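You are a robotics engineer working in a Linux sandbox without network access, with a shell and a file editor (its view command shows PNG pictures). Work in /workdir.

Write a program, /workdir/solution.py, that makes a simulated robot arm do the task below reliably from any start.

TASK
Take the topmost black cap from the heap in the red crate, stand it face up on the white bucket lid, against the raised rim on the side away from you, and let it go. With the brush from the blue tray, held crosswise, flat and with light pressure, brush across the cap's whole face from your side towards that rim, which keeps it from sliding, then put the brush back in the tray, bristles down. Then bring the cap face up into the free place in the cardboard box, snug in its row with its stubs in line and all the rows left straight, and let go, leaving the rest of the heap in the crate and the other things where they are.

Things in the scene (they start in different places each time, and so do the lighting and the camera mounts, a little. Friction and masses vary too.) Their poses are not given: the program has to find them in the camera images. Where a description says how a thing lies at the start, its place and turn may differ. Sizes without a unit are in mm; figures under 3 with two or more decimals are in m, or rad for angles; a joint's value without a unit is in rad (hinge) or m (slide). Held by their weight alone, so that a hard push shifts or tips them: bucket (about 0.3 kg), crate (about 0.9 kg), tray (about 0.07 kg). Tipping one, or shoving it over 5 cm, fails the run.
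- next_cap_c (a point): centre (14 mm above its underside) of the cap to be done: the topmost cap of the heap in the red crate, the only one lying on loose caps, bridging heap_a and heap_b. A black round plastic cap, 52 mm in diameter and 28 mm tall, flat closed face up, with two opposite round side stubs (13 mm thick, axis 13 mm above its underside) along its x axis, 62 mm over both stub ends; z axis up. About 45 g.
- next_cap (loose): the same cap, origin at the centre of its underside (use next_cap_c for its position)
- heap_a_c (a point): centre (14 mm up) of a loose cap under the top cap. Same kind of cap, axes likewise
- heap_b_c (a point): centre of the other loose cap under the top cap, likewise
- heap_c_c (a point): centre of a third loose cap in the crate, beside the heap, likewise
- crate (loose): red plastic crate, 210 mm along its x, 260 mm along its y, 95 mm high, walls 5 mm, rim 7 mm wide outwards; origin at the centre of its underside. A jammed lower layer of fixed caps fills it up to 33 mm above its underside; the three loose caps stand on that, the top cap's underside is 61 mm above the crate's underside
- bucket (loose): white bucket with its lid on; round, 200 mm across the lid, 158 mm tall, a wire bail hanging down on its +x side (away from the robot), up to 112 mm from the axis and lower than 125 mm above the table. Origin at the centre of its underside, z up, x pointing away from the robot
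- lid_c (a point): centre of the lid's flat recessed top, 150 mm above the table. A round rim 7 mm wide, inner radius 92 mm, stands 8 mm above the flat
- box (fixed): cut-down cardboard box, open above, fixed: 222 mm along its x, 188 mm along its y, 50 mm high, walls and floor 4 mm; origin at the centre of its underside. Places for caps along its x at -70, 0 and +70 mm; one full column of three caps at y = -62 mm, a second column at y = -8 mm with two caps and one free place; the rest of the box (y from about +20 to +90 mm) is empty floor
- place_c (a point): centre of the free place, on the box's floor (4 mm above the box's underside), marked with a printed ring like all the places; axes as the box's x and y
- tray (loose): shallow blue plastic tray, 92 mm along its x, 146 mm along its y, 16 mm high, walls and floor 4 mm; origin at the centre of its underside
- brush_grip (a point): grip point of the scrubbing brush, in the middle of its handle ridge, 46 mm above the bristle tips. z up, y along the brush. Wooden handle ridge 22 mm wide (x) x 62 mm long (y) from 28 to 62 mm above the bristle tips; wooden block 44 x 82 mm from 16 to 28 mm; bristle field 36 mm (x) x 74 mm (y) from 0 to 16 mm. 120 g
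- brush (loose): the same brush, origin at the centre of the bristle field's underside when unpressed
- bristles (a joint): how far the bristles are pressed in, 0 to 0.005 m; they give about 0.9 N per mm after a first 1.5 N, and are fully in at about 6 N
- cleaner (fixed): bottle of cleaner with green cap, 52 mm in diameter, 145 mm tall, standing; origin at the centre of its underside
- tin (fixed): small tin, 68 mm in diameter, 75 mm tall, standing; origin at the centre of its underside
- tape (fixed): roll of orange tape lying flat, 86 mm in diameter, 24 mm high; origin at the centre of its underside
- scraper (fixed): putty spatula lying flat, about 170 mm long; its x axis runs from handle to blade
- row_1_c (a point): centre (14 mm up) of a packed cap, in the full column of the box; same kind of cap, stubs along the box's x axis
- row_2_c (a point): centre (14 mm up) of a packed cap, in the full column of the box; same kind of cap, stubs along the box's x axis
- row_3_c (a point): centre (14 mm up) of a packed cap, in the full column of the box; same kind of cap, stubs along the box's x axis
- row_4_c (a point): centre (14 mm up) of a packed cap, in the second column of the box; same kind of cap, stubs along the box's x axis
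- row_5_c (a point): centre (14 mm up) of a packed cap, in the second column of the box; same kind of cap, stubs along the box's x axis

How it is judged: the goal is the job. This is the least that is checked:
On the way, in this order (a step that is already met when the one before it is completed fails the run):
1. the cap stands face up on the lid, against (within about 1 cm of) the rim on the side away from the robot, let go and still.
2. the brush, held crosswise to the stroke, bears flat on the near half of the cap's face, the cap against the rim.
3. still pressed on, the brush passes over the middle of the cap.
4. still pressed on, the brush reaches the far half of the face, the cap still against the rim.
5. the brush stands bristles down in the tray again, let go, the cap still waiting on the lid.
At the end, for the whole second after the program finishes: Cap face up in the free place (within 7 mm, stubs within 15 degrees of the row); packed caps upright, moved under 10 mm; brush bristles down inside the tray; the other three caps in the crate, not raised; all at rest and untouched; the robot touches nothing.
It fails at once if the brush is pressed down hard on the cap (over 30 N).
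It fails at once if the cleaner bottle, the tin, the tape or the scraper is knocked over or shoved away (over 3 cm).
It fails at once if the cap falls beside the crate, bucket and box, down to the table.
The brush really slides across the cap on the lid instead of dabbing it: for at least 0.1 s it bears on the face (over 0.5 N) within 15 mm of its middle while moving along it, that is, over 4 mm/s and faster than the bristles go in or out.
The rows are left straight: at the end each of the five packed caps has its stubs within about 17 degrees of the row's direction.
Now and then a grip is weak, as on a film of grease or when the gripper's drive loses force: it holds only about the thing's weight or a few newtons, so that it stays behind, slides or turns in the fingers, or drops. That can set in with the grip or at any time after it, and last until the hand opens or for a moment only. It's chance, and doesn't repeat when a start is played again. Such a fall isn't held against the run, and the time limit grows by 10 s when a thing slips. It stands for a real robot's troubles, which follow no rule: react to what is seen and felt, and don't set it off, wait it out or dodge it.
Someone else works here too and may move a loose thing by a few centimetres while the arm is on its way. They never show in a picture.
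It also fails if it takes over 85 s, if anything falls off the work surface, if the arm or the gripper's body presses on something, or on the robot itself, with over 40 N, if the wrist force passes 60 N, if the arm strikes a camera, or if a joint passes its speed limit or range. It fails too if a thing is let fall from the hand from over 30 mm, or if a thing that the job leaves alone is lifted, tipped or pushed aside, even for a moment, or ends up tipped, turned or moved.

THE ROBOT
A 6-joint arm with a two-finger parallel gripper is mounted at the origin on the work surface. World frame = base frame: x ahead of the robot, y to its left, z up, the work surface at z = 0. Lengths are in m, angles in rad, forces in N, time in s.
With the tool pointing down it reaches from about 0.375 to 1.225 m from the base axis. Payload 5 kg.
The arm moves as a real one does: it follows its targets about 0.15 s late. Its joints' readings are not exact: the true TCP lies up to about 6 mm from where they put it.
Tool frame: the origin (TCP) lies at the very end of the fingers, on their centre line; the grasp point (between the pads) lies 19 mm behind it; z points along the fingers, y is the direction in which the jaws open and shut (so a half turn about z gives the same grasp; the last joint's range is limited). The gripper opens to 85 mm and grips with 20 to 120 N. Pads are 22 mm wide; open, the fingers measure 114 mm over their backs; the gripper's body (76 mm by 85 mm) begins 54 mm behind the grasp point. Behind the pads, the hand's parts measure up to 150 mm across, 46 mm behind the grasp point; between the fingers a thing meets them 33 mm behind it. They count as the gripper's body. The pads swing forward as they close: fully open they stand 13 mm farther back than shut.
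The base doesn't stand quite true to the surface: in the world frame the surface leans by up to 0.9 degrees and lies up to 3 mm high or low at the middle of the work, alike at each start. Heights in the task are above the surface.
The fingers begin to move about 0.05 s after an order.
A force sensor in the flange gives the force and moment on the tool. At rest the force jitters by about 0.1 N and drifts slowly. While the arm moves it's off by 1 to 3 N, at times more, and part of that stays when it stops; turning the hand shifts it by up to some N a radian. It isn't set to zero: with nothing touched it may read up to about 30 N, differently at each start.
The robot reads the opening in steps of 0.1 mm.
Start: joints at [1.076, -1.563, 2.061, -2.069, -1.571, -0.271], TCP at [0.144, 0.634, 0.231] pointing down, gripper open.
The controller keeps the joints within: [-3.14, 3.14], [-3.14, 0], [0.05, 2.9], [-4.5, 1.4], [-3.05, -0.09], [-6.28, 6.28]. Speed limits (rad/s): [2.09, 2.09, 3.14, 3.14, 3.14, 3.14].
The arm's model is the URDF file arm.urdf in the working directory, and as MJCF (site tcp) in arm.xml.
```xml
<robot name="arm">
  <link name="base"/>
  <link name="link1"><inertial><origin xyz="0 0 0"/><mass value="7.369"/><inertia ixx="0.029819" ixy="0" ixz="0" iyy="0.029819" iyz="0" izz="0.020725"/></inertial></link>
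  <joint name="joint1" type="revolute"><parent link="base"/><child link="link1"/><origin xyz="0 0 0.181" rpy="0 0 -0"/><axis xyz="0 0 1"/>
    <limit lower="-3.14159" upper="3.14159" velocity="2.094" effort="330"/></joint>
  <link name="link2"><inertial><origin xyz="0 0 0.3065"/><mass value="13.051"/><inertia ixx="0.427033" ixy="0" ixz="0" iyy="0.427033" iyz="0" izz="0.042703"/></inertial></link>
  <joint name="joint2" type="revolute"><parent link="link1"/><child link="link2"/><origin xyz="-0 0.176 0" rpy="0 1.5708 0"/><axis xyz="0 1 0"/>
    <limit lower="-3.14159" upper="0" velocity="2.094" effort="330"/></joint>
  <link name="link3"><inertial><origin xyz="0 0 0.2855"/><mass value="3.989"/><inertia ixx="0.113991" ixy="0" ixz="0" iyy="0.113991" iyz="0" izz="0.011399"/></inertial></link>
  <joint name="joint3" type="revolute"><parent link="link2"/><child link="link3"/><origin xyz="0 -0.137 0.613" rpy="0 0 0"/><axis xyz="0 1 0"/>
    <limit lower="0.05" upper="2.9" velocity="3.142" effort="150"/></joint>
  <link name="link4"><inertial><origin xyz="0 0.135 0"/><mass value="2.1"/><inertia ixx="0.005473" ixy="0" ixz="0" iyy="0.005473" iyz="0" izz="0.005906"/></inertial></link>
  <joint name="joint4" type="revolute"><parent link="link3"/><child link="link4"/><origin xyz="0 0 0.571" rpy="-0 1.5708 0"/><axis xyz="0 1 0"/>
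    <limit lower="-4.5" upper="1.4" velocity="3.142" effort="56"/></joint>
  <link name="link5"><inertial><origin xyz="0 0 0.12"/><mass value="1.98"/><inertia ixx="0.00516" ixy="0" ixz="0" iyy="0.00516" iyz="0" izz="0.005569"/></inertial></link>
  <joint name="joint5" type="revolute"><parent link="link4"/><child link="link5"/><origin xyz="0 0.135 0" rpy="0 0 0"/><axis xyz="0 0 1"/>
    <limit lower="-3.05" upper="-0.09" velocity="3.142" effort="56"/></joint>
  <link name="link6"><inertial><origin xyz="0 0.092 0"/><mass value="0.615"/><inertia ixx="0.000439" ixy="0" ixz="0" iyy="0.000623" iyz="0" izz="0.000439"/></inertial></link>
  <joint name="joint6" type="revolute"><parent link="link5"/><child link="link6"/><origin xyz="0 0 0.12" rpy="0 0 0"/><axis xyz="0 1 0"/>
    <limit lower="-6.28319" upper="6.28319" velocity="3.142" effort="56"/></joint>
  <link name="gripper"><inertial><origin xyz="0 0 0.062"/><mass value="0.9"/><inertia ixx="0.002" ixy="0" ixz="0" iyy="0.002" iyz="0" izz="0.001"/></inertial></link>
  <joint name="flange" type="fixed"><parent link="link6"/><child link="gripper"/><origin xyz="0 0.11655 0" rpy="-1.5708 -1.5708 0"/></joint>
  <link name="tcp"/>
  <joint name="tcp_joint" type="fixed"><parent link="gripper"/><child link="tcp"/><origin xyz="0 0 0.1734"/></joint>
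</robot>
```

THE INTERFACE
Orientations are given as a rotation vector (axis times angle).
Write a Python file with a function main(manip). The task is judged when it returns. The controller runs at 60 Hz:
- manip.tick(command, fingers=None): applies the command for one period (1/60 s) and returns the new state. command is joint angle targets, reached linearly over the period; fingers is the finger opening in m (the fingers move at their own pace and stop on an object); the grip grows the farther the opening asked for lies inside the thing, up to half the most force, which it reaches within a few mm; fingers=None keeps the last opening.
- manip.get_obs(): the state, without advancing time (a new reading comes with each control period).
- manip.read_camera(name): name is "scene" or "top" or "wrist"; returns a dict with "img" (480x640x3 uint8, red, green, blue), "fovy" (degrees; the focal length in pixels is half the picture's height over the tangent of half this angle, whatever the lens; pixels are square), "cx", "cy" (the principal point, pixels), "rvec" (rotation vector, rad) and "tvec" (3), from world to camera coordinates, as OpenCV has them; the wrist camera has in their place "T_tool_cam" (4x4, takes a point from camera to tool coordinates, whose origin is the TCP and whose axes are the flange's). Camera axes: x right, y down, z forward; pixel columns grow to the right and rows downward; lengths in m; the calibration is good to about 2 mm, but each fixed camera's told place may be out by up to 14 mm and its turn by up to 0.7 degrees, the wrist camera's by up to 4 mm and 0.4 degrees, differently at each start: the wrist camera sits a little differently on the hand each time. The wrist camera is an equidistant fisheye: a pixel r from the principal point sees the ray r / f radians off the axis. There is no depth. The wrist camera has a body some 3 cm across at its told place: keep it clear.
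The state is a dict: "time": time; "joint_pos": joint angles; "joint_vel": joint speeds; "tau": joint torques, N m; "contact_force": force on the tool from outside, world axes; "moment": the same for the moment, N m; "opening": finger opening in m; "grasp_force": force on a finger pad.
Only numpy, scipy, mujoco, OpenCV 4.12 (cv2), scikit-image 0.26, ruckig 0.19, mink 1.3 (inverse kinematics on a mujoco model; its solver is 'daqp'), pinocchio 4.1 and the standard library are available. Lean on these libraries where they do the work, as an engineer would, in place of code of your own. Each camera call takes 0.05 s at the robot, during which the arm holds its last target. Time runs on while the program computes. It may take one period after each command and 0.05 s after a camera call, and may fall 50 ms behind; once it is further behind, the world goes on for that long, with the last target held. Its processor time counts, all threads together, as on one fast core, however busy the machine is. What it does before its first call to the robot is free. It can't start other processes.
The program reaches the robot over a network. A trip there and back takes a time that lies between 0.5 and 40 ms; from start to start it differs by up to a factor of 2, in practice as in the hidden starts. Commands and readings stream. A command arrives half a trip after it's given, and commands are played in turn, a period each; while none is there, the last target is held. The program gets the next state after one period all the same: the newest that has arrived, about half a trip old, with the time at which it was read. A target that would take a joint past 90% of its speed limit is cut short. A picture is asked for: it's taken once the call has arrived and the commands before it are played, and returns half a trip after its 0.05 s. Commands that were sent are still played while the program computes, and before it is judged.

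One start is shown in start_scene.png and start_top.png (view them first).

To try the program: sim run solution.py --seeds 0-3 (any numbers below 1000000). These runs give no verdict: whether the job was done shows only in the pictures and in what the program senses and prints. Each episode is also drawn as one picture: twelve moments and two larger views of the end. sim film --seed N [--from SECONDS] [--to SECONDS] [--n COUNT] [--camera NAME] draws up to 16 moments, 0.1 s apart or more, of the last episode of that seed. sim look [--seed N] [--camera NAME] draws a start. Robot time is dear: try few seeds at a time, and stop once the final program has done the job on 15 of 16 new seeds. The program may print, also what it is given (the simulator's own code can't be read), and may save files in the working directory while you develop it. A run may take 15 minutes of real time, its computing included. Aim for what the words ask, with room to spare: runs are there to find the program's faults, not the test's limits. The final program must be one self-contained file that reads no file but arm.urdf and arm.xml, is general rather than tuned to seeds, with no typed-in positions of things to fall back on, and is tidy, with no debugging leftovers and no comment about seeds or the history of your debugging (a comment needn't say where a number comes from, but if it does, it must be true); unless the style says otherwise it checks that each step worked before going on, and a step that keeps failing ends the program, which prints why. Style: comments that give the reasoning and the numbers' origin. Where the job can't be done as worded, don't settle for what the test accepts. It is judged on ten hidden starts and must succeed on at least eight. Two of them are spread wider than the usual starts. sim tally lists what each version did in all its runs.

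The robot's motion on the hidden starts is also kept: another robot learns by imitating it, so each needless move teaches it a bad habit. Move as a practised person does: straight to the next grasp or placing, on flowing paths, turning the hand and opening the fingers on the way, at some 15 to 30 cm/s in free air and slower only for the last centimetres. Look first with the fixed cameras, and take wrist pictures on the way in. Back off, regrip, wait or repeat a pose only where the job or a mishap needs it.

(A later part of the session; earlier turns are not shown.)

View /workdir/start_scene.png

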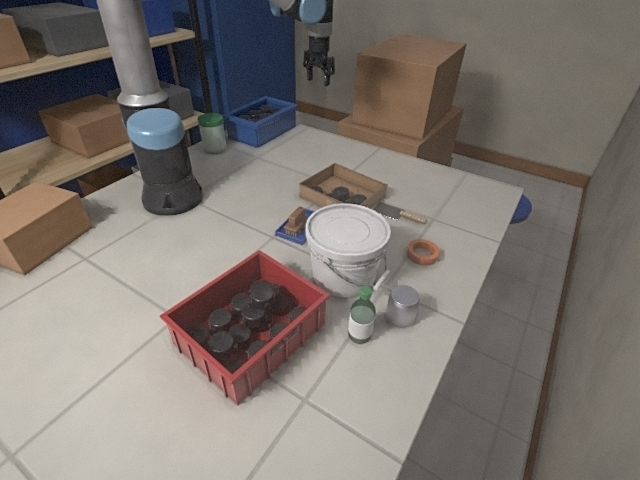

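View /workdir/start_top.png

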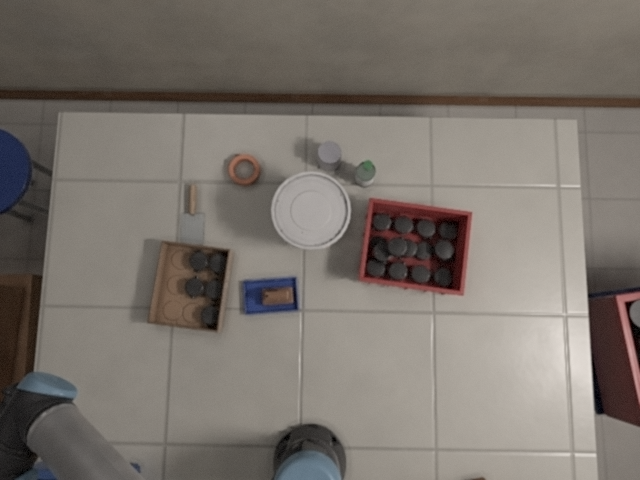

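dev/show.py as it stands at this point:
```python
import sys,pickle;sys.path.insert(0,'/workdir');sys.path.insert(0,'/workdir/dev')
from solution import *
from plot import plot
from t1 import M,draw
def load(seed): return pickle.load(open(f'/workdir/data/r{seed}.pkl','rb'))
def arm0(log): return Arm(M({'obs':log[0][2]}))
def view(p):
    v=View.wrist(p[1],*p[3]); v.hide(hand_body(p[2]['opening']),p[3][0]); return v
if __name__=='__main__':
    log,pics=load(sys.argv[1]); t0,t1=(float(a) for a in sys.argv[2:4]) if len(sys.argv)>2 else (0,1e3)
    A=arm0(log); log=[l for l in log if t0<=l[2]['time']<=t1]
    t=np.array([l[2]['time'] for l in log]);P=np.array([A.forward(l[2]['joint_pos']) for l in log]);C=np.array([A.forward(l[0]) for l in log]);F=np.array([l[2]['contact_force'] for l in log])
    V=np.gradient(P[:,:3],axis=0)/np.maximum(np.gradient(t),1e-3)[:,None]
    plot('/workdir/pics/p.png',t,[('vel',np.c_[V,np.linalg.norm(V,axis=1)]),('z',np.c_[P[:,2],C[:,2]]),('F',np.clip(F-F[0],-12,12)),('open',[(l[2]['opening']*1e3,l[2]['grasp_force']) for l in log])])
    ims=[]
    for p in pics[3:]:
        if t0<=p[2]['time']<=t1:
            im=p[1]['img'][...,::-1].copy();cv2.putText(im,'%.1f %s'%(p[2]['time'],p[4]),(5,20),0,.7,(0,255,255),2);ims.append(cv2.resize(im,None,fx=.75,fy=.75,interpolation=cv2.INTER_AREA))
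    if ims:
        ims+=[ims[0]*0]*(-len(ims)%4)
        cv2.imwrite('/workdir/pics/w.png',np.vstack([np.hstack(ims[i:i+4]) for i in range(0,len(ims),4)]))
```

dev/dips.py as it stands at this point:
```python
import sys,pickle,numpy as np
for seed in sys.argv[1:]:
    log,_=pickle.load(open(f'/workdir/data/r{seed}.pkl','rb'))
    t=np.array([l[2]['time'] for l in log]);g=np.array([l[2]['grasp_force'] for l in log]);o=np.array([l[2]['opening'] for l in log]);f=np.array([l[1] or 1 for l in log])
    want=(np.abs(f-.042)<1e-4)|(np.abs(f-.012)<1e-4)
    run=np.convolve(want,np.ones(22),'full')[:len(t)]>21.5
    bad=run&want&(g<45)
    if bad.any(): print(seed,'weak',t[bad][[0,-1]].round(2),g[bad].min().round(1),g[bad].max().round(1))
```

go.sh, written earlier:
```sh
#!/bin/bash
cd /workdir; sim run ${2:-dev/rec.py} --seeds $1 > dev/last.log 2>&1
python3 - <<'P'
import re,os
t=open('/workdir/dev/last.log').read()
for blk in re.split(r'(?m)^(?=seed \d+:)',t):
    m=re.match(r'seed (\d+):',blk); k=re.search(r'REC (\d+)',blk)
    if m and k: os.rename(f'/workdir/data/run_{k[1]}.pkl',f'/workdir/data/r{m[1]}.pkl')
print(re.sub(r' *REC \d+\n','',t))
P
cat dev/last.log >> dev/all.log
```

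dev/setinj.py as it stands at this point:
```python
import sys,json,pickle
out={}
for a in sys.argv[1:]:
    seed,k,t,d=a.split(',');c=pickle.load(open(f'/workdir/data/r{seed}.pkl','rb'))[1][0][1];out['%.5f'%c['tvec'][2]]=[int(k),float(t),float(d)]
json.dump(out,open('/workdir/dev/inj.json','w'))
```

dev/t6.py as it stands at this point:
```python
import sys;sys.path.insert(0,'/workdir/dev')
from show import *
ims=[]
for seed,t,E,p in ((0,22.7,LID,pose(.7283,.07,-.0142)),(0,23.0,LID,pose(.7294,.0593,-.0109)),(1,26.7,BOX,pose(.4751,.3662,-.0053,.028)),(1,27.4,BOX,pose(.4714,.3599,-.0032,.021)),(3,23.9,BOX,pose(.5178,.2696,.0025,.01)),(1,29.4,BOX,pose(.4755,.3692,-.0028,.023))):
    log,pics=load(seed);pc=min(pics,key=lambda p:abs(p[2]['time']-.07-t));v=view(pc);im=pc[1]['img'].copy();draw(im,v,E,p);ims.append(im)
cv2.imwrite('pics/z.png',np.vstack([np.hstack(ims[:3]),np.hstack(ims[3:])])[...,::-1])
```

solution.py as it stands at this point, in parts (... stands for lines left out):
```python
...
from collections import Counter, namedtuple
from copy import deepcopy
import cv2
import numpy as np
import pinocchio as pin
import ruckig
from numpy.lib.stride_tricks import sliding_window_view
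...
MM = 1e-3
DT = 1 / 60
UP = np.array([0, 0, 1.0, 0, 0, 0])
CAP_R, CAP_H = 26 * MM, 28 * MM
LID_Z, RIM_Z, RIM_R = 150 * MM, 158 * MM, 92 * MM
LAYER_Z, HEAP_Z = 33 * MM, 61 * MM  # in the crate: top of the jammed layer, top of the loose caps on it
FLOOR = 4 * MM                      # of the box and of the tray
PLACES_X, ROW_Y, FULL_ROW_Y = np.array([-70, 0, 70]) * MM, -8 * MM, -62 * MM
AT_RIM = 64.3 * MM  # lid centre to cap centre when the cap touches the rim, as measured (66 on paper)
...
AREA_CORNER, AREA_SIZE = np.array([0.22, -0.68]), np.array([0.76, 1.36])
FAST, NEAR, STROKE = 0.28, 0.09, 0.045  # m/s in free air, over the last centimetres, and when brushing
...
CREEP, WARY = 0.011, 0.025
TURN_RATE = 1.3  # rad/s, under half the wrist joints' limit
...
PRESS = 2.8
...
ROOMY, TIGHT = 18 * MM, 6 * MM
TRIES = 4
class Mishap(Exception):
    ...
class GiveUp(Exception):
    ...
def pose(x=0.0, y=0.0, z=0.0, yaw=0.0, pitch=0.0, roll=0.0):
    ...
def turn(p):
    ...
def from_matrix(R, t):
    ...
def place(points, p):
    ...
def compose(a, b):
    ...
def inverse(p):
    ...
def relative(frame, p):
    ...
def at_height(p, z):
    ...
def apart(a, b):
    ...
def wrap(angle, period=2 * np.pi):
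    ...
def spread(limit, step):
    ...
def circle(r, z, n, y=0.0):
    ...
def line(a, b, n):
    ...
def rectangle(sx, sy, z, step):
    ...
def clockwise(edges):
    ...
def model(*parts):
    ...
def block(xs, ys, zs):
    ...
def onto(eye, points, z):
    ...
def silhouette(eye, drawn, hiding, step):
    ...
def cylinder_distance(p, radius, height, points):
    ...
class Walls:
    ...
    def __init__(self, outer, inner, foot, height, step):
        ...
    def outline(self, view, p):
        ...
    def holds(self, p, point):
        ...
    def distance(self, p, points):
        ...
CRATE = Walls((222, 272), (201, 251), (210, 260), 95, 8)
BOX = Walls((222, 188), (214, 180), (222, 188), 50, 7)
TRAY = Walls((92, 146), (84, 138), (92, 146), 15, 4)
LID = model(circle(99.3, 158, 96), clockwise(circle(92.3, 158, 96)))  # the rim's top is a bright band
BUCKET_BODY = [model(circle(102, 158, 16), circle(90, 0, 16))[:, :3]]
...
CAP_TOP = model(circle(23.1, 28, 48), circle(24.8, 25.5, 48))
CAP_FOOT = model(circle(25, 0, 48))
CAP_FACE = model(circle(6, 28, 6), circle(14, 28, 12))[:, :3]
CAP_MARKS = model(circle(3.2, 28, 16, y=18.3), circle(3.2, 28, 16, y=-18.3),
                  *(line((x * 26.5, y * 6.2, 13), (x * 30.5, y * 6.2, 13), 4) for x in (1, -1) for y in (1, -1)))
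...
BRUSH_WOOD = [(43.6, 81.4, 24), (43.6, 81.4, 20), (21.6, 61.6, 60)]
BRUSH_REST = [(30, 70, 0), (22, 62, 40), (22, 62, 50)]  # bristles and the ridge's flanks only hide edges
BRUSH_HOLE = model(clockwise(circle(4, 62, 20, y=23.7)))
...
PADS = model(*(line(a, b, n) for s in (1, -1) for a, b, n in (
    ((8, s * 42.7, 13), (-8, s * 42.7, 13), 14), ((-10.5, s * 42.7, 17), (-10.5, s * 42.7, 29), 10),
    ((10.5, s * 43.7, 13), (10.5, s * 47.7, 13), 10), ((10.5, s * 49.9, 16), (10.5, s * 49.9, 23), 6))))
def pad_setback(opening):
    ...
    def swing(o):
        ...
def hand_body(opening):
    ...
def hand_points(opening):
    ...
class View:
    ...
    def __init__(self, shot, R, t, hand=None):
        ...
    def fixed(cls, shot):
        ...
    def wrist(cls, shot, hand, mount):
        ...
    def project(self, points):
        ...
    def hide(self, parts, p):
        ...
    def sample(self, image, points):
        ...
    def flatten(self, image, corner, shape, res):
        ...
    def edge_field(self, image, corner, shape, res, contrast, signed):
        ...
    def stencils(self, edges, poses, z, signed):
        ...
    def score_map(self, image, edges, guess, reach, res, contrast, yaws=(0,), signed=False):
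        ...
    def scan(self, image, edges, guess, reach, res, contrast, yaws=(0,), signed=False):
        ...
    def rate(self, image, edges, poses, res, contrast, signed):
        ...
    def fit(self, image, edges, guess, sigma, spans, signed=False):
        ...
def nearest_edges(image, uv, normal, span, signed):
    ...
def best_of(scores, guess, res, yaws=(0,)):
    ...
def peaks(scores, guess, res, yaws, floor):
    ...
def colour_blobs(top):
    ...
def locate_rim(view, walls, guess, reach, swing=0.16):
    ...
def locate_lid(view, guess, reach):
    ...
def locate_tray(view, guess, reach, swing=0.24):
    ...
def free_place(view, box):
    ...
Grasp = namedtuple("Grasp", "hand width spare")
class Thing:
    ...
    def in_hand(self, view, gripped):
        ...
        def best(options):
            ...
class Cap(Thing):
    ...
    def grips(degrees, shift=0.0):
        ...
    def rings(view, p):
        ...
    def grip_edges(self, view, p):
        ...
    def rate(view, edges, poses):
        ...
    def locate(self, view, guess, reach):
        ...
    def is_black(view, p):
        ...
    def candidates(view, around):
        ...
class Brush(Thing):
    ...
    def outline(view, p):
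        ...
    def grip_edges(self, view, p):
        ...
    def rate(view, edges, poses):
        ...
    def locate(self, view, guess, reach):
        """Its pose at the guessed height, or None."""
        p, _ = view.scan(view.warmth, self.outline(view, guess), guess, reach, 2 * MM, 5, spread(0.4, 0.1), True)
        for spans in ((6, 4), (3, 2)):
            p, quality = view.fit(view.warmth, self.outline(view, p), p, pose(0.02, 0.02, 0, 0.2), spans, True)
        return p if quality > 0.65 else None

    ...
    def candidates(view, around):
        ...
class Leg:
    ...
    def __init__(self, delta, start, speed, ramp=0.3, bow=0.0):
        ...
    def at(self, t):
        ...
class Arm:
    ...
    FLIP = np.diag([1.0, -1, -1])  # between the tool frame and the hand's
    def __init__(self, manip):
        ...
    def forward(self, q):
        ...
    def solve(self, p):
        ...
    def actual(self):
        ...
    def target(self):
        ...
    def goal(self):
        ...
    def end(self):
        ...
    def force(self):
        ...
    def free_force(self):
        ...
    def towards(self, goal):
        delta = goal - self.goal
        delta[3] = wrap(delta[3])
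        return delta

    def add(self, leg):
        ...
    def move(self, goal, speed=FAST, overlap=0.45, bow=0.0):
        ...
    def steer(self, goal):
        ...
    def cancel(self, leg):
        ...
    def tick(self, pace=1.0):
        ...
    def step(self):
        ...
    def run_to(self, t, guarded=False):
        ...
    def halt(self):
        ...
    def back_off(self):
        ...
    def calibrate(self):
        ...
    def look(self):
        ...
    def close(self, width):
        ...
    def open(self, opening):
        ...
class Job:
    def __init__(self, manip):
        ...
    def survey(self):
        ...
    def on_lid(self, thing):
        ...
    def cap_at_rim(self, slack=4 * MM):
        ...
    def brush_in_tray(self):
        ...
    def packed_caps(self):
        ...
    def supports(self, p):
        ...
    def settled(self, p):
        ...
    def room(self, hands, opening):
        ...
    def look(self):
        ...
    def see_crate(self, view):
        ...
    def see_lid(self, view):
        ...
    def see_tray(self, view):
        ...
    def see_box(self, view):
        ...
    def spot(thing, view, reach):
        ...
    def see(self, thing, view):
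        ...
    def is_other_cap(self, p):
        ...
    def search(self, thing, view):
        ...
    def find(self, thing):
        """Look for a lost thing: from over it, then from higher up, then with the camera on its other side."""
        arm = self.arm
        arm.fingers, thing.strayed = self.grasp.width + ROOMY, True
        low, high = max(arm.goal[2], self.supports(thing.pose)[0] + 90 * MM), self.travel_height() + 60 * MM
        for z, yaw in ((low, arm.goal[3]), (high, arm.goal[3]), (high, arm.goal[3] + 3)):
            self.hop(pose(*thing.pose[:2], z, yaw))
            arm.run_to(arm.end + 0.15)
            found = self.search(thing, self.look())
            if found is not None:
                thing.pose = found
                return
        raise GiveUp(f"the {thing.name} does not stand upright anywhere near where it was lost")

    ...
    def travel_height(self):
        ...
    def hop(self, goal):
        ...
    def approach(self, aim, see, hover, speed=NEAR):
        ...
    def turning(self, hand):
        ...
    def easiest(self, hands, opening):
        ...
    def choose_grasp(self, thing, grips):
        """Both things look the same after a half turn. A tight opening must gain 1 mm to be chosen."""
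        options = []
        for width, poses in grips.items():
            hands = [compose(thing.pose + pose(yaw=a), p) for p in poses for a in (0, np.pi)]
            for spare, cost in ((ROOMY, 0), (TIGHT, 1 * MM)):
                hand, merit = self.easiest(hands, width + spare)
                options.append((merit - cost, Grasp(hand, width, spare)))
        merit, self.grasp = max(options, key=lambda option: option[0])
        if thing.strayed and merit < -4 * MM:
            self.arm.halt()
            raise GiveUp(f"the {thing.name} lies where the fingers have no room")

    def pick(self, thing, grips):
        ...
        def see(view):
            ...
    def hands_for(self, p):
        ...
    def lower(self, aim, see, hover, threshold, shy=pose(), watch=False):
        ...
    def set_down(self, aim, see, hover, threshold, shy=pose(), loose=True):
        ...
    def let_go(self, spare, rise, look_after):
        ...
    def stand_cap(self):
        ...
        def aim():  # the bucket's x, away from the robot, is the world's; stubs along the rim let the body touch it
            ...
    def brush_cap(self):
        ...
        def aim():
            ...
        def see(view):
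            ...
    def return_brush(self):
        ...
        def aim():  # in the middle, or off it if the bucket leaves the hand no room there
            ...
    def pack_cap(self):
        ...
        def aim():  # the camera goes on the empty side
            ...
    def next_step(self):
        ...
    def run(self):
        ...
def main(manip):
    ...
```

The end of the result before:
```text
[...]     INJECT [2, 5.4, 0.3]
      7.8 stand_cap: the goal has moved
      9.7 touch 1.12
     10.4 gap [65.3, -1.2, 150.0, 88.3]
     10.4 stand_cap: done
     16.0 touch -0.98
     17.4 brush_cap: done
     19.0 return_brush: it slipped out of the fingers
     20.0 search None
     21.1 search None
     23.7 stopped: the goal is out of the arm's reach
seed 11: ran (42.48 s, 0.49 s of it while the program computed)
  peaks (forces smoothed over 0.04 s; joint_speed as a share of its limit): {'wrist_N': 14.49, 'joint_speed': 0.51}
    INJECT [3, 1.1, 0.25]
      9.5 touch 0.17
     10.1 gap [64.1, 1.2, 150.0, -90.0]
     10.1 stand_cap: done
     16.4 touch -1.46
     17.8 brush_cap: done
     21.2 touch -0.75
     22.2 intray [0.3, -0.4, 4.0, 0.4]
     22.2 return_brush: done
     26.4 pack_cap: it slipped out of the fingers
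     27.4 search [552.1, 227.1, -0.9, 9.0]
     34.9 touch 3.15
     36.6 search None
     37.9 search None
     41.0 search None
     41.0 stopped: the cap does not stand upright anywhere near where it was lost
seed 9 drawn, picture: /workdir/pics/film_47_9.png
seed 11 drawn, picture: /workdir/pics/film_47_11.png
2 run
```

```bash
cd /workdir && python3 dev/show.py 9 18 25; cp pics/w.png pics/w9.png; python3 dev/show.py 11 26 42; grep -A300 '^seed 11' dev/o.txt | sed -n '/ 26.4 pack/,$p' | grep -v None | cut -c1-100
```

View /workdir/pics/w9.png

View /workdir/pics/w.png

```text
     26.4 pack_cap: it slipped out of the fingers
     27.4   . locate_rim [555.0, 384.1, 1.1, -4.4] 0.95
     27.4   . cap [481.1, 327.6, 5.1, -6.0]
     27.4   . cap [619.6, 317.6, 5.1, -3.0]
     27.4   . cap [552.1, 227.1, -0.9, 9.0]
     27.4   . cap [550.1, 323.6, 5.1, -9.0]
     27.4   . cap [623.1, 370.6, 5.1, -6.0]
     27.4   . cap [553.6, 376.6, 5.1, -3.0]
     27.4   . cap [553.6, 371.6, 33.1, 69.0]
     27.4   . cap [498.1, 330.1, 33.1, 18.0]
     27.4   . cap [621.6, 323.6, 33.1, -63.0]
     27.4   . cap [619.1, 367.6, 33.1, -9.0]
     27.4   . cap [555.6, 325.1, 33.1, 51.0]
     27.4 search [552.1, 227.1, -0.9, 9.0]
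     28.2   . cap [555.6, 235.1, -0.9, 33.0]
     28.8   . cap [549.1, 229.6, -0.9, 96.0]
     30.4   . cap [550.6, 228.6, -0.9, 99.0]
     33.5   . held [-0.5, 0.0, 0.0, 0.0] False
     33.5   . locate_rim [555.3, 385.2, -0.1, -4.9] 0.92
     34.0   . held [0.0, 0.0, 0.0, 0.0] False
     34.1   . locate_rim [555.4, 385.4, -3.2, -4.5] 0.9
     34.9 touch 3.15
     35.9   . locate_rim [555.4, 385.2, 1.2, -4.5] 0.89
     36.6   . locate_rim [555.5, 384.8, 0.4, -4.4] 0.9
     36.6   . cap [623.5, 372.0, 4.4, -6.0]
     36.6   . cap [554.5, 378.5, 4.4, -6.0]
     36.6   . cap [620.5, 319.5, 4.4, 0.0]
     36.6   . cap [481.5, 330.0, 4.4, -3.0]
     36.6   . cap [550.5, 323.5, 4.4, -6.0]
     36.6   . cap [608.0, 386.0, 32.4, 54.0]
     36.6   . cap [549.0, 389.0, 32.4, 3.0]
     37.9   . locate_rim [555.6, 384.9, 1.2, -4.3] 0.97
     37.9   . cap [624.0, 372.5, 5.2, -6.0]
     37.9   . cap [481.0, 329.0, 5.2, -6.0]
     37.9   . cap [619.0, 319.0, 5.2, -3.0]
     37.9   . cap [554.0, 378.0, 5.2, -6.0]
     37.9   . cap [550.0, 323.0, 5.2, -3.0]
     37.9   . cap [611.0, 328.0, 33.2, 24.0]
     37.9   . cap [485.5, 339.5, 33.2, -63.0]
     37.9   . cap [551.5, 385.5, 33.2, 3.0]
     37.9   . cap [614.0, 378.5, 33.2, 3.0]
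     37.9   . cap [548.0, 331.5, 33.2, -3.0]
     41.0   . locate_rim [554.0, 386.1, 2.6, -4.1] 0.87
     41.0   . cap [552.5, 379.0, 6.6, -6.0]
     41.0   . cap [478.5, 329.5, 6.6, -3.0]
     41.0   . cap [547.5, 324.0, 6.6, -6.0]
     41.0   . cap [471.5, 331.0, 34.6, -57.0]
     41.0   . cap [614.5, 320.0, 6.6, 0.0]
     41.0   . cap [540.0, 376.0, 34.6, 3.0]
     41.0   . cap [536.0, 322.5, 34.6, -12.0]
     41.0 stopped: the cap does not stand upright anywhere near where it was lost
seed 9 drawn, picture: /workdir/pics/film_47_9.png
seed 11 drawn, picture: /workdir/pics/film_47_11.png
2 run
```

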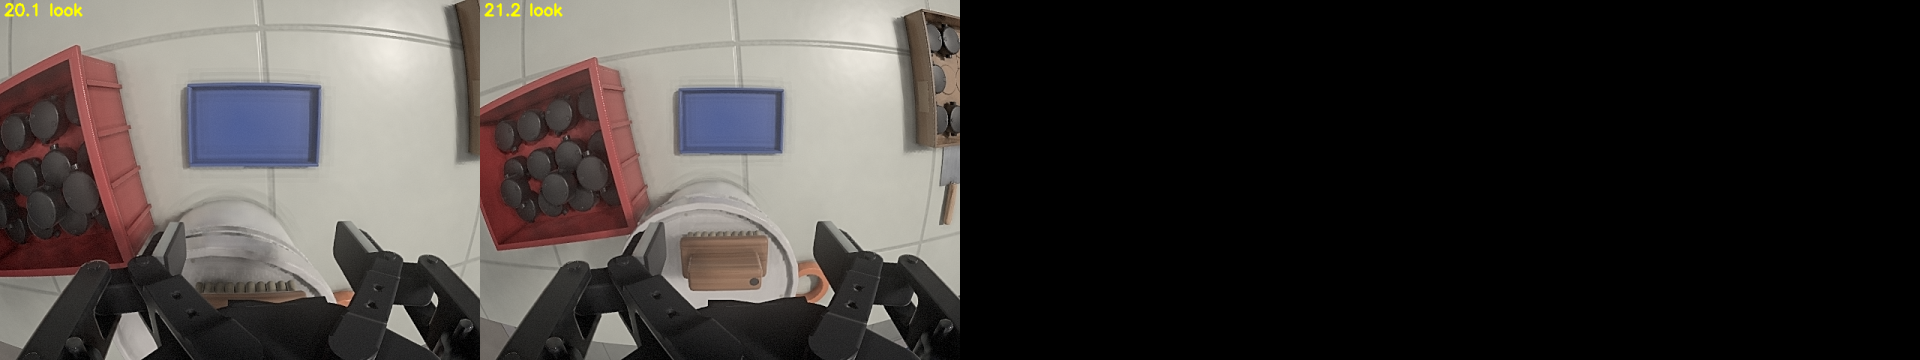

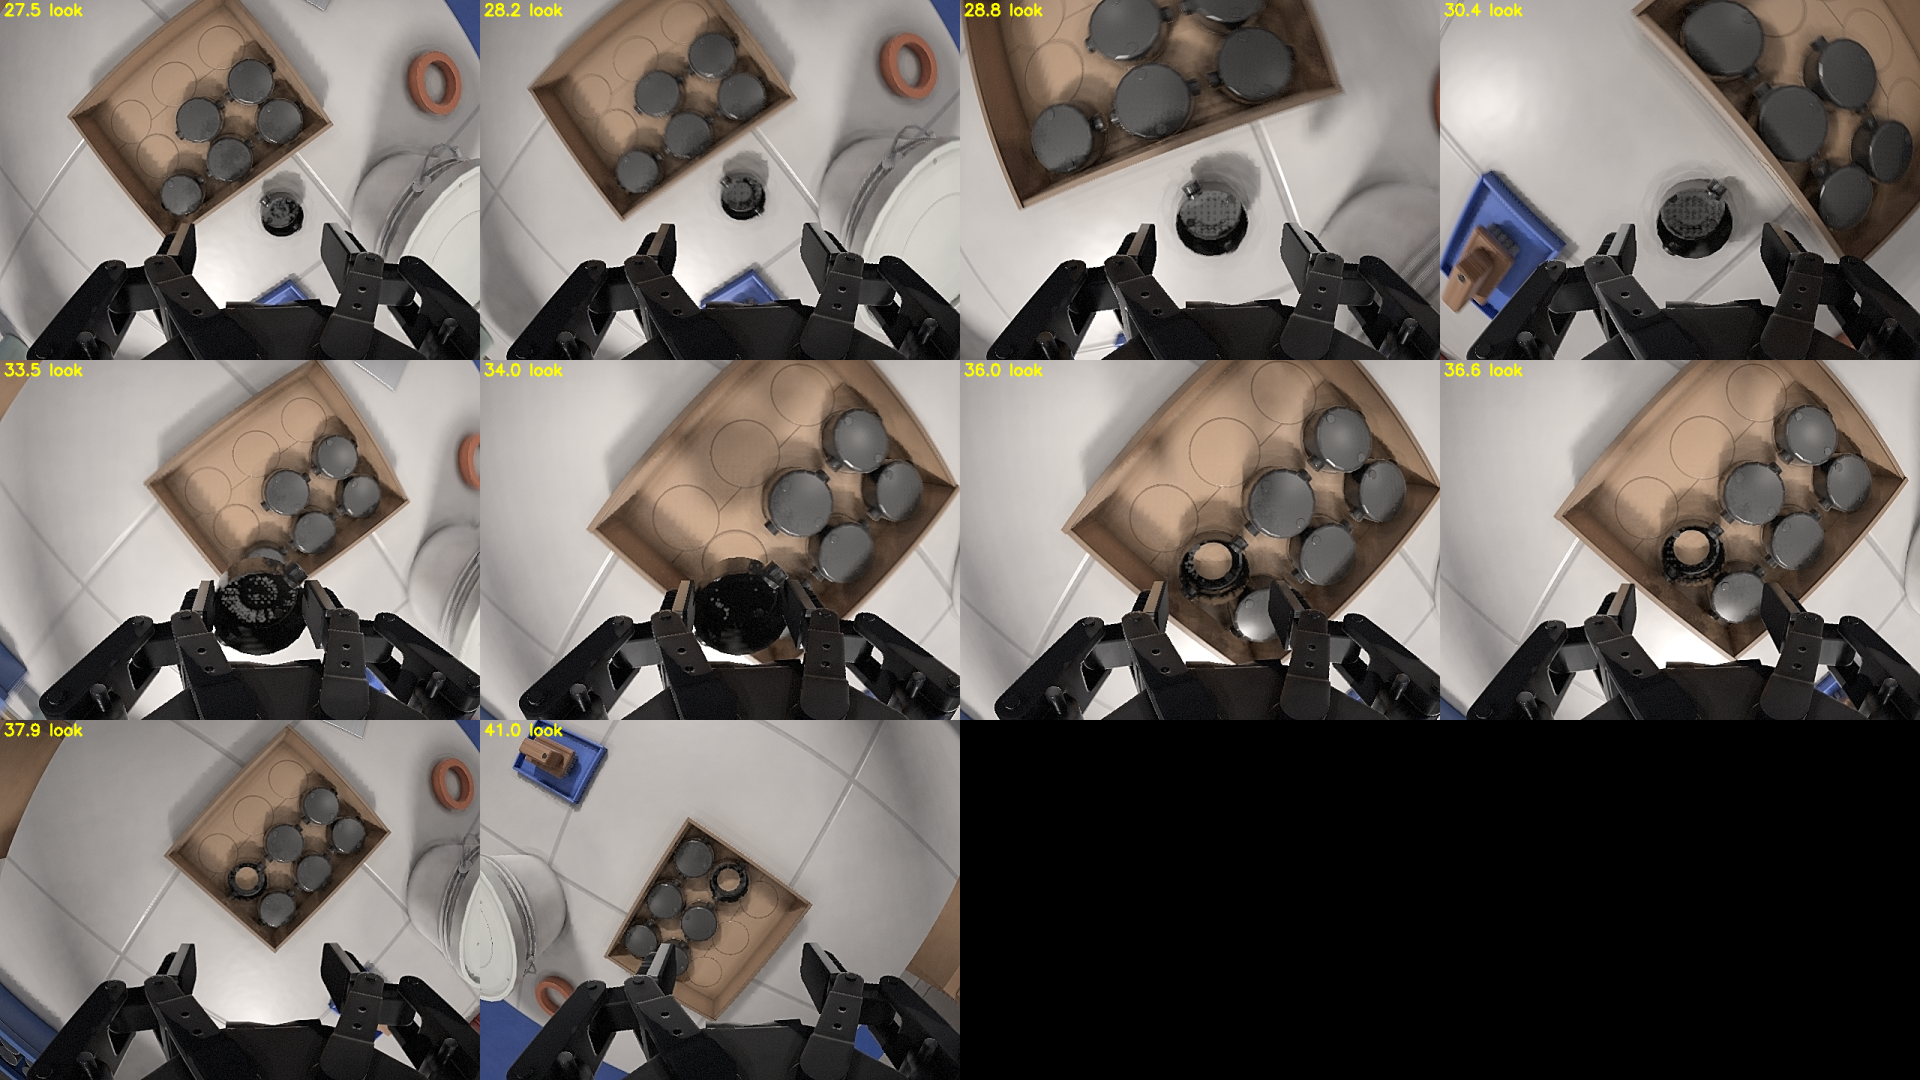

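```bash
cd /workdir && grep -A100 '^seed 9' dev/o.txt | sed -n '/ 19.0 return/,/stopped/p' | cut -c1-100; cat > dev/t22.py <<'P'
import sys;sys.path.insert(0,'/workdir/dev')
from show import *
for s in (0,1,2,3,7,8,9,10,11,12,13,14):
    log,_=load(s);q=np.array([l[0] for l in log]);print(s,q[:,5].min().round(2),q[:,5].max().round(2))
log,pics=load(9);p=pics[-1];v=view(p);B=Brush();print(v.hand)
c=B.candidates(v,pose(*v.hand[:2],.149));print(c)
g=c[0][0]
q,s=v.scan(v.warmth,B.outline(v,g),g,.008,2*MM,5,spread(.4,.1),True);print(q,s)
for spans in ((6,4),(3,2)):
    q,ql=v.fit(v.warmth,B.outline(v,q),q,pose(.02,.02,0,.2),spans,True);print(q,ql)
im=cv2.resize(p[1]['img'][...,::-1],None,fx=2,fy=2)
for u in v.project(place(B.outline(v,q)[:,:3],q)): cv2.circle(im,tuple((u*2+.5).astype(int)),2,(0,255,0),-1)
cv2.imwrite('pics/z.png',im)
P
python3 dev/t22.py
```

View /workdir/pics/z.png

```text
     19.0 return_brush: it slipped out of the fingers
     20.0   . locate_lid [623.4, -3.1, -0.1, 0.0] 0.0
     20.0   . locate_tray [503.1, 17.5, 0.0, -3.0] 1.0
     20.0   . brush None
     20.0 search None
     21.1   . locate_lid [668.8, -21.0, -0.6, 0.0] 0.93
     21.1   . locate_tray [502.7, 18.0, -0.6, -3.0] 1.0
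     21.1   . brush None
     21.1   . brush None
     21.1   . brush None
     21.1   . brush None
     21.1 search None
     23.7 stopped: the goal is out of the arm's reach
0 -2.45 -0.27
1 -5.01 -0.27
2 -5.24 -0.27
3 -2.14 -0.27
7 -4.94 -0.27
8 -2.49 -0.27
9 -6.24 -0.27
10 -1.3 1.41
11 -3.29 -0.27
12 -3.11 -0.27
13 -4.16 -0.27
14 -2.57 0.35
[5.52136515e-01 8.82765059e-03 2.60823995e-01 3.08989955e+00
 1.77409673e-04 8.63484687e-05]
[(array([ 6.21136515e-01, -1.72349408e-04,  1.49000000e-01, -7.07963268e-02,
        0.00000000e+00,  0.00000000e+00]), np.float32(0.47226587)), (array([ 0.57613652, -0.12317235,  0.149     ,  0.22920367,  0.        ,
        0.        ]), np.float32(0.39940754)), (array([ 0.52513652, -0.07517235,  0.149     , -1.42079633,  0.        ,
        0.        ]), np.float32(0.39894015)), (array([ 0.48313652, -0.08117235,  0.149     , -1.42079633,  0.        ,
        0.        ]), np.float32(0.3907225)), (array([ 0.47113652, -0.11717235,  0.149     , -1.42079633,  0.        ,
        0.        ]), np.float32(0.38990992)), (array([ 0.56713652, -0.09917235,  0.149     ,  0.82920367,  0.        ,
        0.        ]), np.float32(0.37890565)), (array([ 0.54913652, -0.07217235,  0.149     ,  1.57920367,  0.        ,
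        0.        ]), np.float32(0.3244883)), (array([ 0.51013652, -0.12917235,  0.149     ,  0.22920367,  0.        ,
        0.        ]), np.float32(0.31100947)), (array([ 0.44413652, -0.12317235,  0.149     , -0.52079633,  0.        ,
        0.        ]), np.float32(0.30355445))]
[ 6.19136515e-01 -1.72349408e-04  1.49000000e-01 -7.07963268e-02
  0.00000000e+00  0.00000000e+00] 0.33357725
[ 0.62180211 -0.00125861  0.149      -0.036729    0.          0.        ] 0.0
[ 0.62180731 -0.00127437  0.149      -0.03672865  0.          0.        ] 0.0
```

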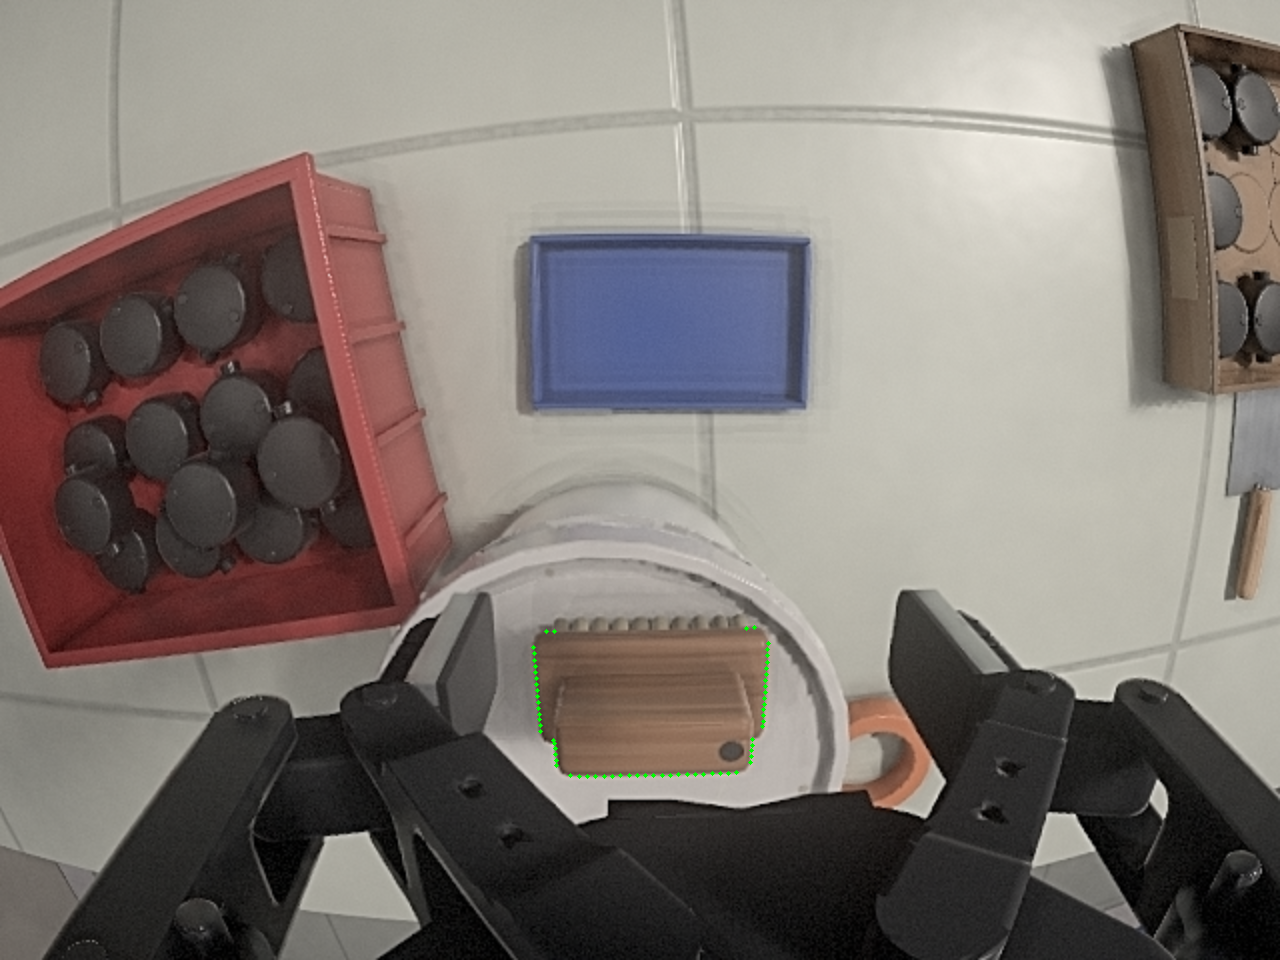

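```bash
cd /workdir && python3 - <<'P'
s=open('solution.py').read()
def rep(a,b,n=1):
    global s
    assert s.count(a)==n,(a,s.count(a))
    s=s.replace(a,b)
rep('''        delta = goal - self.goal
        delta[3] = wrap(delta[3])
        return delta
''','''        """The way from the planned end to goal, turning the short way round unless joint 6 lacks the range."""
        delta, now = goal - self.goal, self.target
        delta[3] = wrap(delta[3])
        # Pointing down, joint 6 undoes the swing of the base and turns against the yaw.
        swing = np.arctan2(goal[1], goal[0]) - np.arctan2(now[1], now[0])
        joint6 = self.q[5] + swing - (self.goal[3] + delta[3] - now[3])
        if abs(joint6) > 6.1 - min(abs(delta[3]), 0.5):  # a large turn leaves range for corrections
            delta[3] += 2 * np.pi * np.sign(joint6)
        return delta
''')
rep('''        """Look for a lost thing: from over it, then from higher up, then with the camera on its other side."""''',
'''        """Look for a lost thing from over it; then from higher up and farther back, as the hand hides what
        lies behind the fingers; then from the other side."""''')
rep('''        for z, yaw in ((low, arm.goal[3]), (high, arm.goal[3]), (high, arm.goal[3] + 3)):
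            self.hop(pose(*thing.pose[:2], z, yaw))
''','''        for z, yaw, back in ((low, arm.goal[3], 0), (high, arm.goal[3], 50 * MM), (high, arm.goal[3] + 3, 50 * MM)):
            self.hop(compose(pose(*thing.pose[:2], z, yaw), pose(-back)))
''')
open('solution.py','w').write(s)
P
cat > dev/t23.py <<'P'
import sys;sys.path.insert(0,'/workdir/dev')
from show import *
log,_=load(9);A=arm0(log);q0=A.q.copy()
for g in (pose(.5,-.2,.2,2.5),pose(.7,0,.2,-1.5),pose(.5,0,.2,.5),pose(.5,.4,.2,2.5),pose(.5,.4,.2,2.52)):
    leg=A.move(g)
    while A.legs:
        A.clock+=DT
        for l in [l for l in A.legs if l.end<=A.clock]:A.cancel(l)
        A.q=A.solve(A.target)
    print(leg.delta[3].round(2),A.q[5].round(2))
P
python3 dev/t23.py; python3 dev/setinj.py 9,2,5.4,0.3 12,3,0.35,0.25 && dev/go.sh 9,12 dev/inj.py > dev/o.txt; grep -v -E '  \. |printed' dev/o.txt | cut -c1-200
```

```text
1.15 -3.21
2.28 -5.03
-4.28 -0.86
2.0 -2.1
0.02 -2.12
seed 9: ran (39.15 s, 1.26 s of it while the program computed)
  peaks (forces smoothed over 0.04 s; joint_speed as a share of its limit): {'wrist_N': 8.39, 'joint_speed': 0.4}; upsets: ['bucket was moved 22 mm at 7.6 s']
    INJECT [2, 5.4, 0.3]
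      7.8 stand_cap: the goal has moved
     10.0 touch -1.76
     10.6 gap [63.8, -0.6, 150.0, 90.0]
     10.6 stand_cap: done
     16.2 touch -0.46
     17.6 brush_cap: done
     19.0 the brush has shifted in the fingers
     19.4 return_brush: it slipped out of the fingers
     20.0 search None
     21.3 search [618.8, -1.7, 149.3, -8.5]
     25.4 search None
     26.7 search [610.7, -1.4, 150.1, -8.6]
     26.7 return_brush: the goal is not to be seen where it should be
     30.8 search None
     32.1 search [610.8, -1.2, 149.9, -8.7]
     32.1 return_brush: the goal is not to be seen where it should be
     36.2 search None
     37.5 search [610.9, -1.1, 149.9, -8.9]
     37.5 return_brush: the goal is not to be seen where it should be
     37.5 stopped: return_brush failed 4 times
seed 12: ran (37.8 s, 0.35 s of it while the program computed)
  peaks (forces smoothed over 0.04 s; joint_speed as a share of its limit): {'wrist_N': 13.75, 'joint_speed': 0.46}
    INJECT [3, 0.35, 0.25]
      6.2 stand_cap: it slipped out of the fingers
      6.9 search [536.4, -261.7, 59.4, -18.0]
     12.4 touch -1.41
     13.1 gap [63.9, 2.3, 150.0, -88.7]
     13.1 stand_cap: done
     17.0 brush_cap: it slipped out of the fingers
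     17.7 search [444.5, -50.6, 4.2, -4.4]
     23.2 touch -0.36
     24.5 brush_cap: done
     28.1 touch 0.37
     29.1 intray [-0.3, -0.1, 4.0, -0.2]
     29.1 return_brush: done
     35.3 touch 0.18
     36.5 packed 0.0 [0.9, 0.0, 4.1, 0.0]
     36.5 pack_cap: done
seed 9 drawn, picture: /workdir/pics/film_49_9.png
seed 12 drawn, picture: /workdir/pics/film_49_12.png
2 run
```

```bash
cd /workdir && grep -A200 '^seed 9' dev/o.txt | sed -n '/ 21.3 search/,/25.4 search/p' | cut -c1-100; python3 dev/show.py 9 21 27; python3 dev/dips.py 12
```

View /workdir/pics/w.png

```text
     21.3 search [618.8, -1.7, 149.3, -8.5]
     22.0   . locate_lid [669.6, -22.4, -1.7, 0.0] 0.89
     22.1   . brush None
     22.5   . locate_lid [668.3, -22.3, -1.5, 0.0] 0.84
     22.6   . brush None
     23.2   . locate_lid [668.2, -22.7, -0.9, 0.0] 0.73
     23.3   . brush None
     23.9   . locate_lid [668.3, -22.5, -1.2, 0.0] 0.77
     24.0   . brush None
     25.4   . locate_lid [668.2, -22.2, -1.1, 0.0] 0.8
     25.4   . locate_tray [502.3, 17.3, -1.1, -2.9] 1.0
     25.4   . brush None
     25.4   . brush None
     25.4   . brush None
     25.4   . brush None
     25.4   . brush None
     25.4   . brush None
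     25.4   . brush None
     25.4   . brush None
     25.4   . brush None
     25.4   . brush None
     25.4 search None
12 weak [ 5.76 17.04] 0.0 33.0
```

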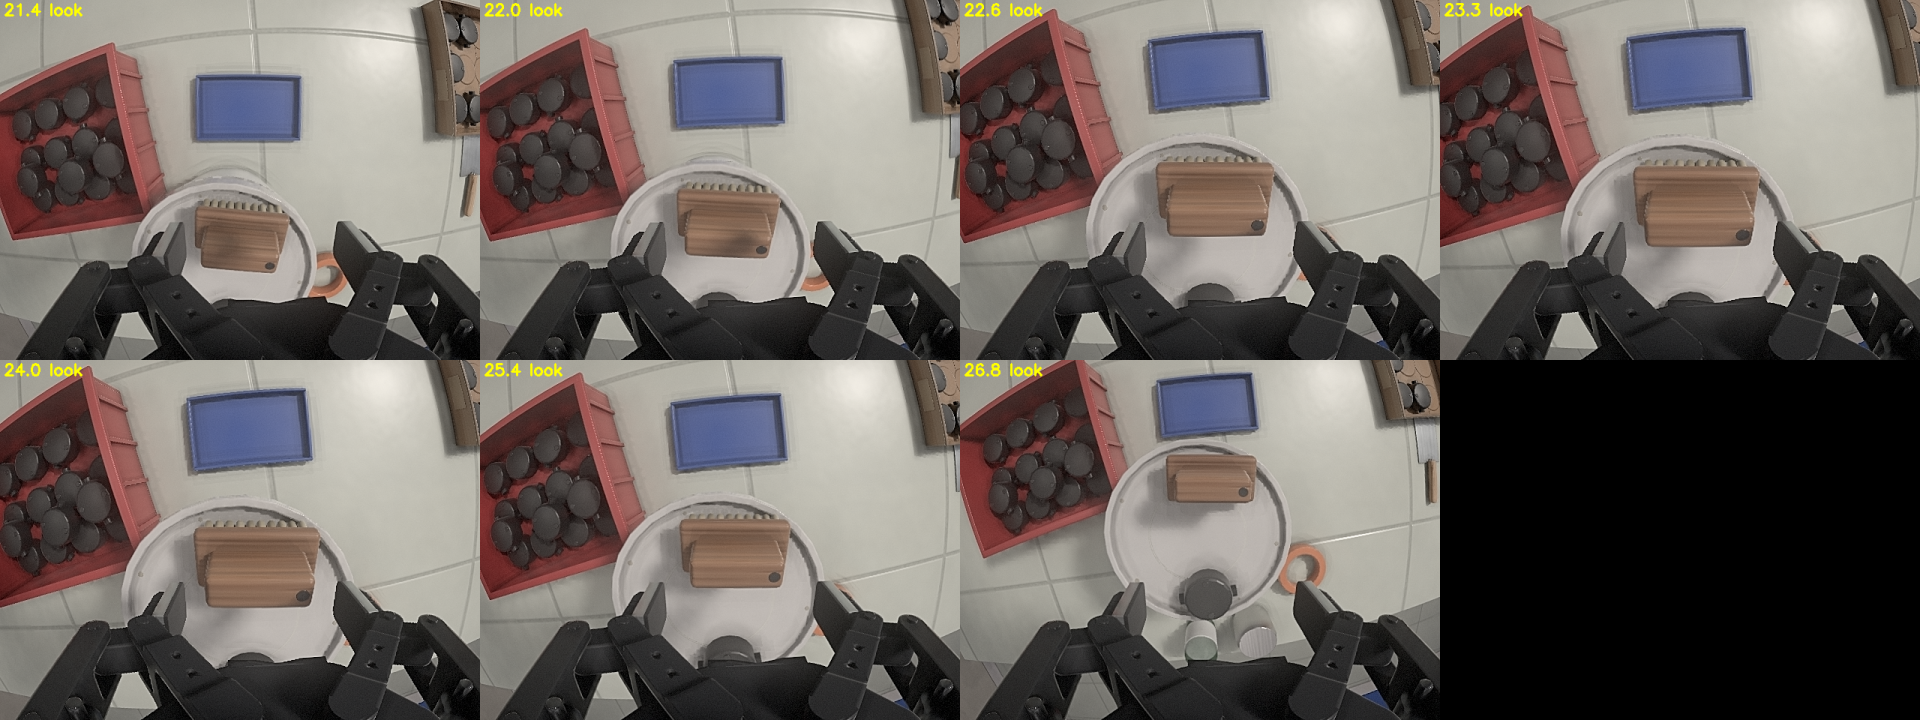

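```bash
cd /workdir && python3 - <<'P'
s=open('solution.py').read()
def rep(a,b,n=1):
    global s
    assert s.count(a)==n,(a,s.count(a))
    s=s.replace(a,b)
rep('''        """Its pose at the guessed height, or None."""
        p, _ = view.scan(view.warmth, self.outline(view, guess), guess, reach, 2 * MM, 5, spread(0.4, 0.1), True)
        for spans in ((6, 4), (3, 2)):
            p, quality = view.fit(view.warmth, self.outline(view, p), p, pose(0.02, 0.02, 0, 0.2), spans, True)
        return p if quality > 0.65 else None
''','''        """Its pose at about the guessed height, or None. After a fall it may lean on a rim."""
        p, _ = view.scan(view.warmth, self.outline(view, guess), guess, reach, 2 * MM, 5, spread(0.4, 0.1), True)
        sigma = pose(0.02, 0.02, 0, 0.2) + self.strayed * pose(0, 0, 2 * MM, 0, 0.1, 0.1)
        for spans in [(12, 8)] * self.strayed + [(6, 4), (3, 2)]:
            p, quality = view.fit(view.warmth, self.outline(view, p), p, sigma, spans, True)
        return p if quality > 0.65 and np.abs(p[4:]).max() < 0.45 else None
''')
rep("hands = [compose(thing.pose + pose(yaw=a), p) for p in poses for a in (0, np.pi)]","hands = [compose(thing.pose, p + pose(yaw=a) * 0) for p in poses for a in (0, np.pi)]")
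rep("hands = [compose(thing.pose, p + pose(yaw=a) * 0) for p in poses for a in (0, np.pi)]","hands = [compose(thing.pose, compose(pose(yaw=a), p)) for p in poses for a in (0, np.pi)]")
open('solution.py','w').write(s)
P
cat > dev/t24.py <<'P'
import sys;sys.path.insert(0,'/workdir/dev')
from show import *
B=Brush();B.strayed=True
for seed,t0,t1,g in ((9,21,27,pose(.615,-.0015,.149,-.15)),(7,14,24,pose(.44,-.016,.0034,-.1)),(12,17,19.5,pose(.4445,-.0506,.004,-.08)),(13,10.5,11.6,pose(.44,-.017,.0025,0)),(13,20.5,22,pose(.445,-.017,.004,0))):
    for p in load(seed)[1][3:]:
        if t0<p[2]['time']<t1:
            r=B.locate(view(p),g,.02);print(seed,round(p[2]['time'],1),None if r is None else np.round(r*[1e3,1e3,1e3,57.3,57.3,57.3],1))
P
python3 dev/t24.py
```

```text
9 21.4 [ 6.067e+02  5.000e-01  1.526e+02 -8.600e+00  1.230e+01  5.000e-01]
9 22.0 [ 6.083e+02 -6.000e-01  1.520e+02 -9.100e+00  1.130e+01 -1.000e-01]
9 22.6 [ 6.072e+02 -4.000e-01  1.533e+02 -8.400e+00  1.060e+01  1.100e+00]
9 23.3 [615.   -0.8 155.2  -8.7  -8.3   2.6]
9 24.0 [615.   -0.8 154.9  -8.6  -8.6   2.6]
9 25.4 [ 6.069e+02 -5.000e-01  1.537e+02 -9.000e+00  1.060e+01 -4.000e-01]
9 26.8 [606.5  -1.3 154.5  -9.   11.2  -2. ]
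7 14.9 [ 4.457e+02 -1.560e+01  5.300e+00 -5.100e+00 -3.000e-01  3.000e+00]
7 15.8 None
7 16.2 [425.8 -22.7  -0.7  -7.1 -24.7   7.6]
7 16.9 [424.5 -25.2  -1.4  -4.7 -22.1   2.1]
7 17.6 [ 4.239e+02 -2.570e+01  2.000e-01  1.000e-01 -2.140e+01 -9.600e+00]
7 19.0 [ 4.225e+02 -2.910e+01  4.000e-01  7.800e+00 -1.960e+01 -2.370e+01]
7 20.4 [ 4.255e+02 -2.020e+01  1.200e+00  1.000e-01 -2.250e+01 -1.100e+01]
7 23.5 None
12 17.8 [445.  -50.8   7.3  -4.5  -1.6  -1.3]
12 18.8 [ 4.449e+02 -5.130e+01  5.300e+00 -4.500e+00 -2.000e-01 -1.500e+00]
13 10.9 [438.8 -17.4   7.   -2.3   0.7  -0.9]
13 11.4 [440.7 -17.9   4.8  -3.   -2.   -0.8]
13 21.1 [ 4.462e+02 -1.890e+01  8.400e+00  3.100e+00 -1.700e+00  2.000e-01]
13 21.8 [443.8 -18.4   8.    3.2   2.9  -0.5]
```

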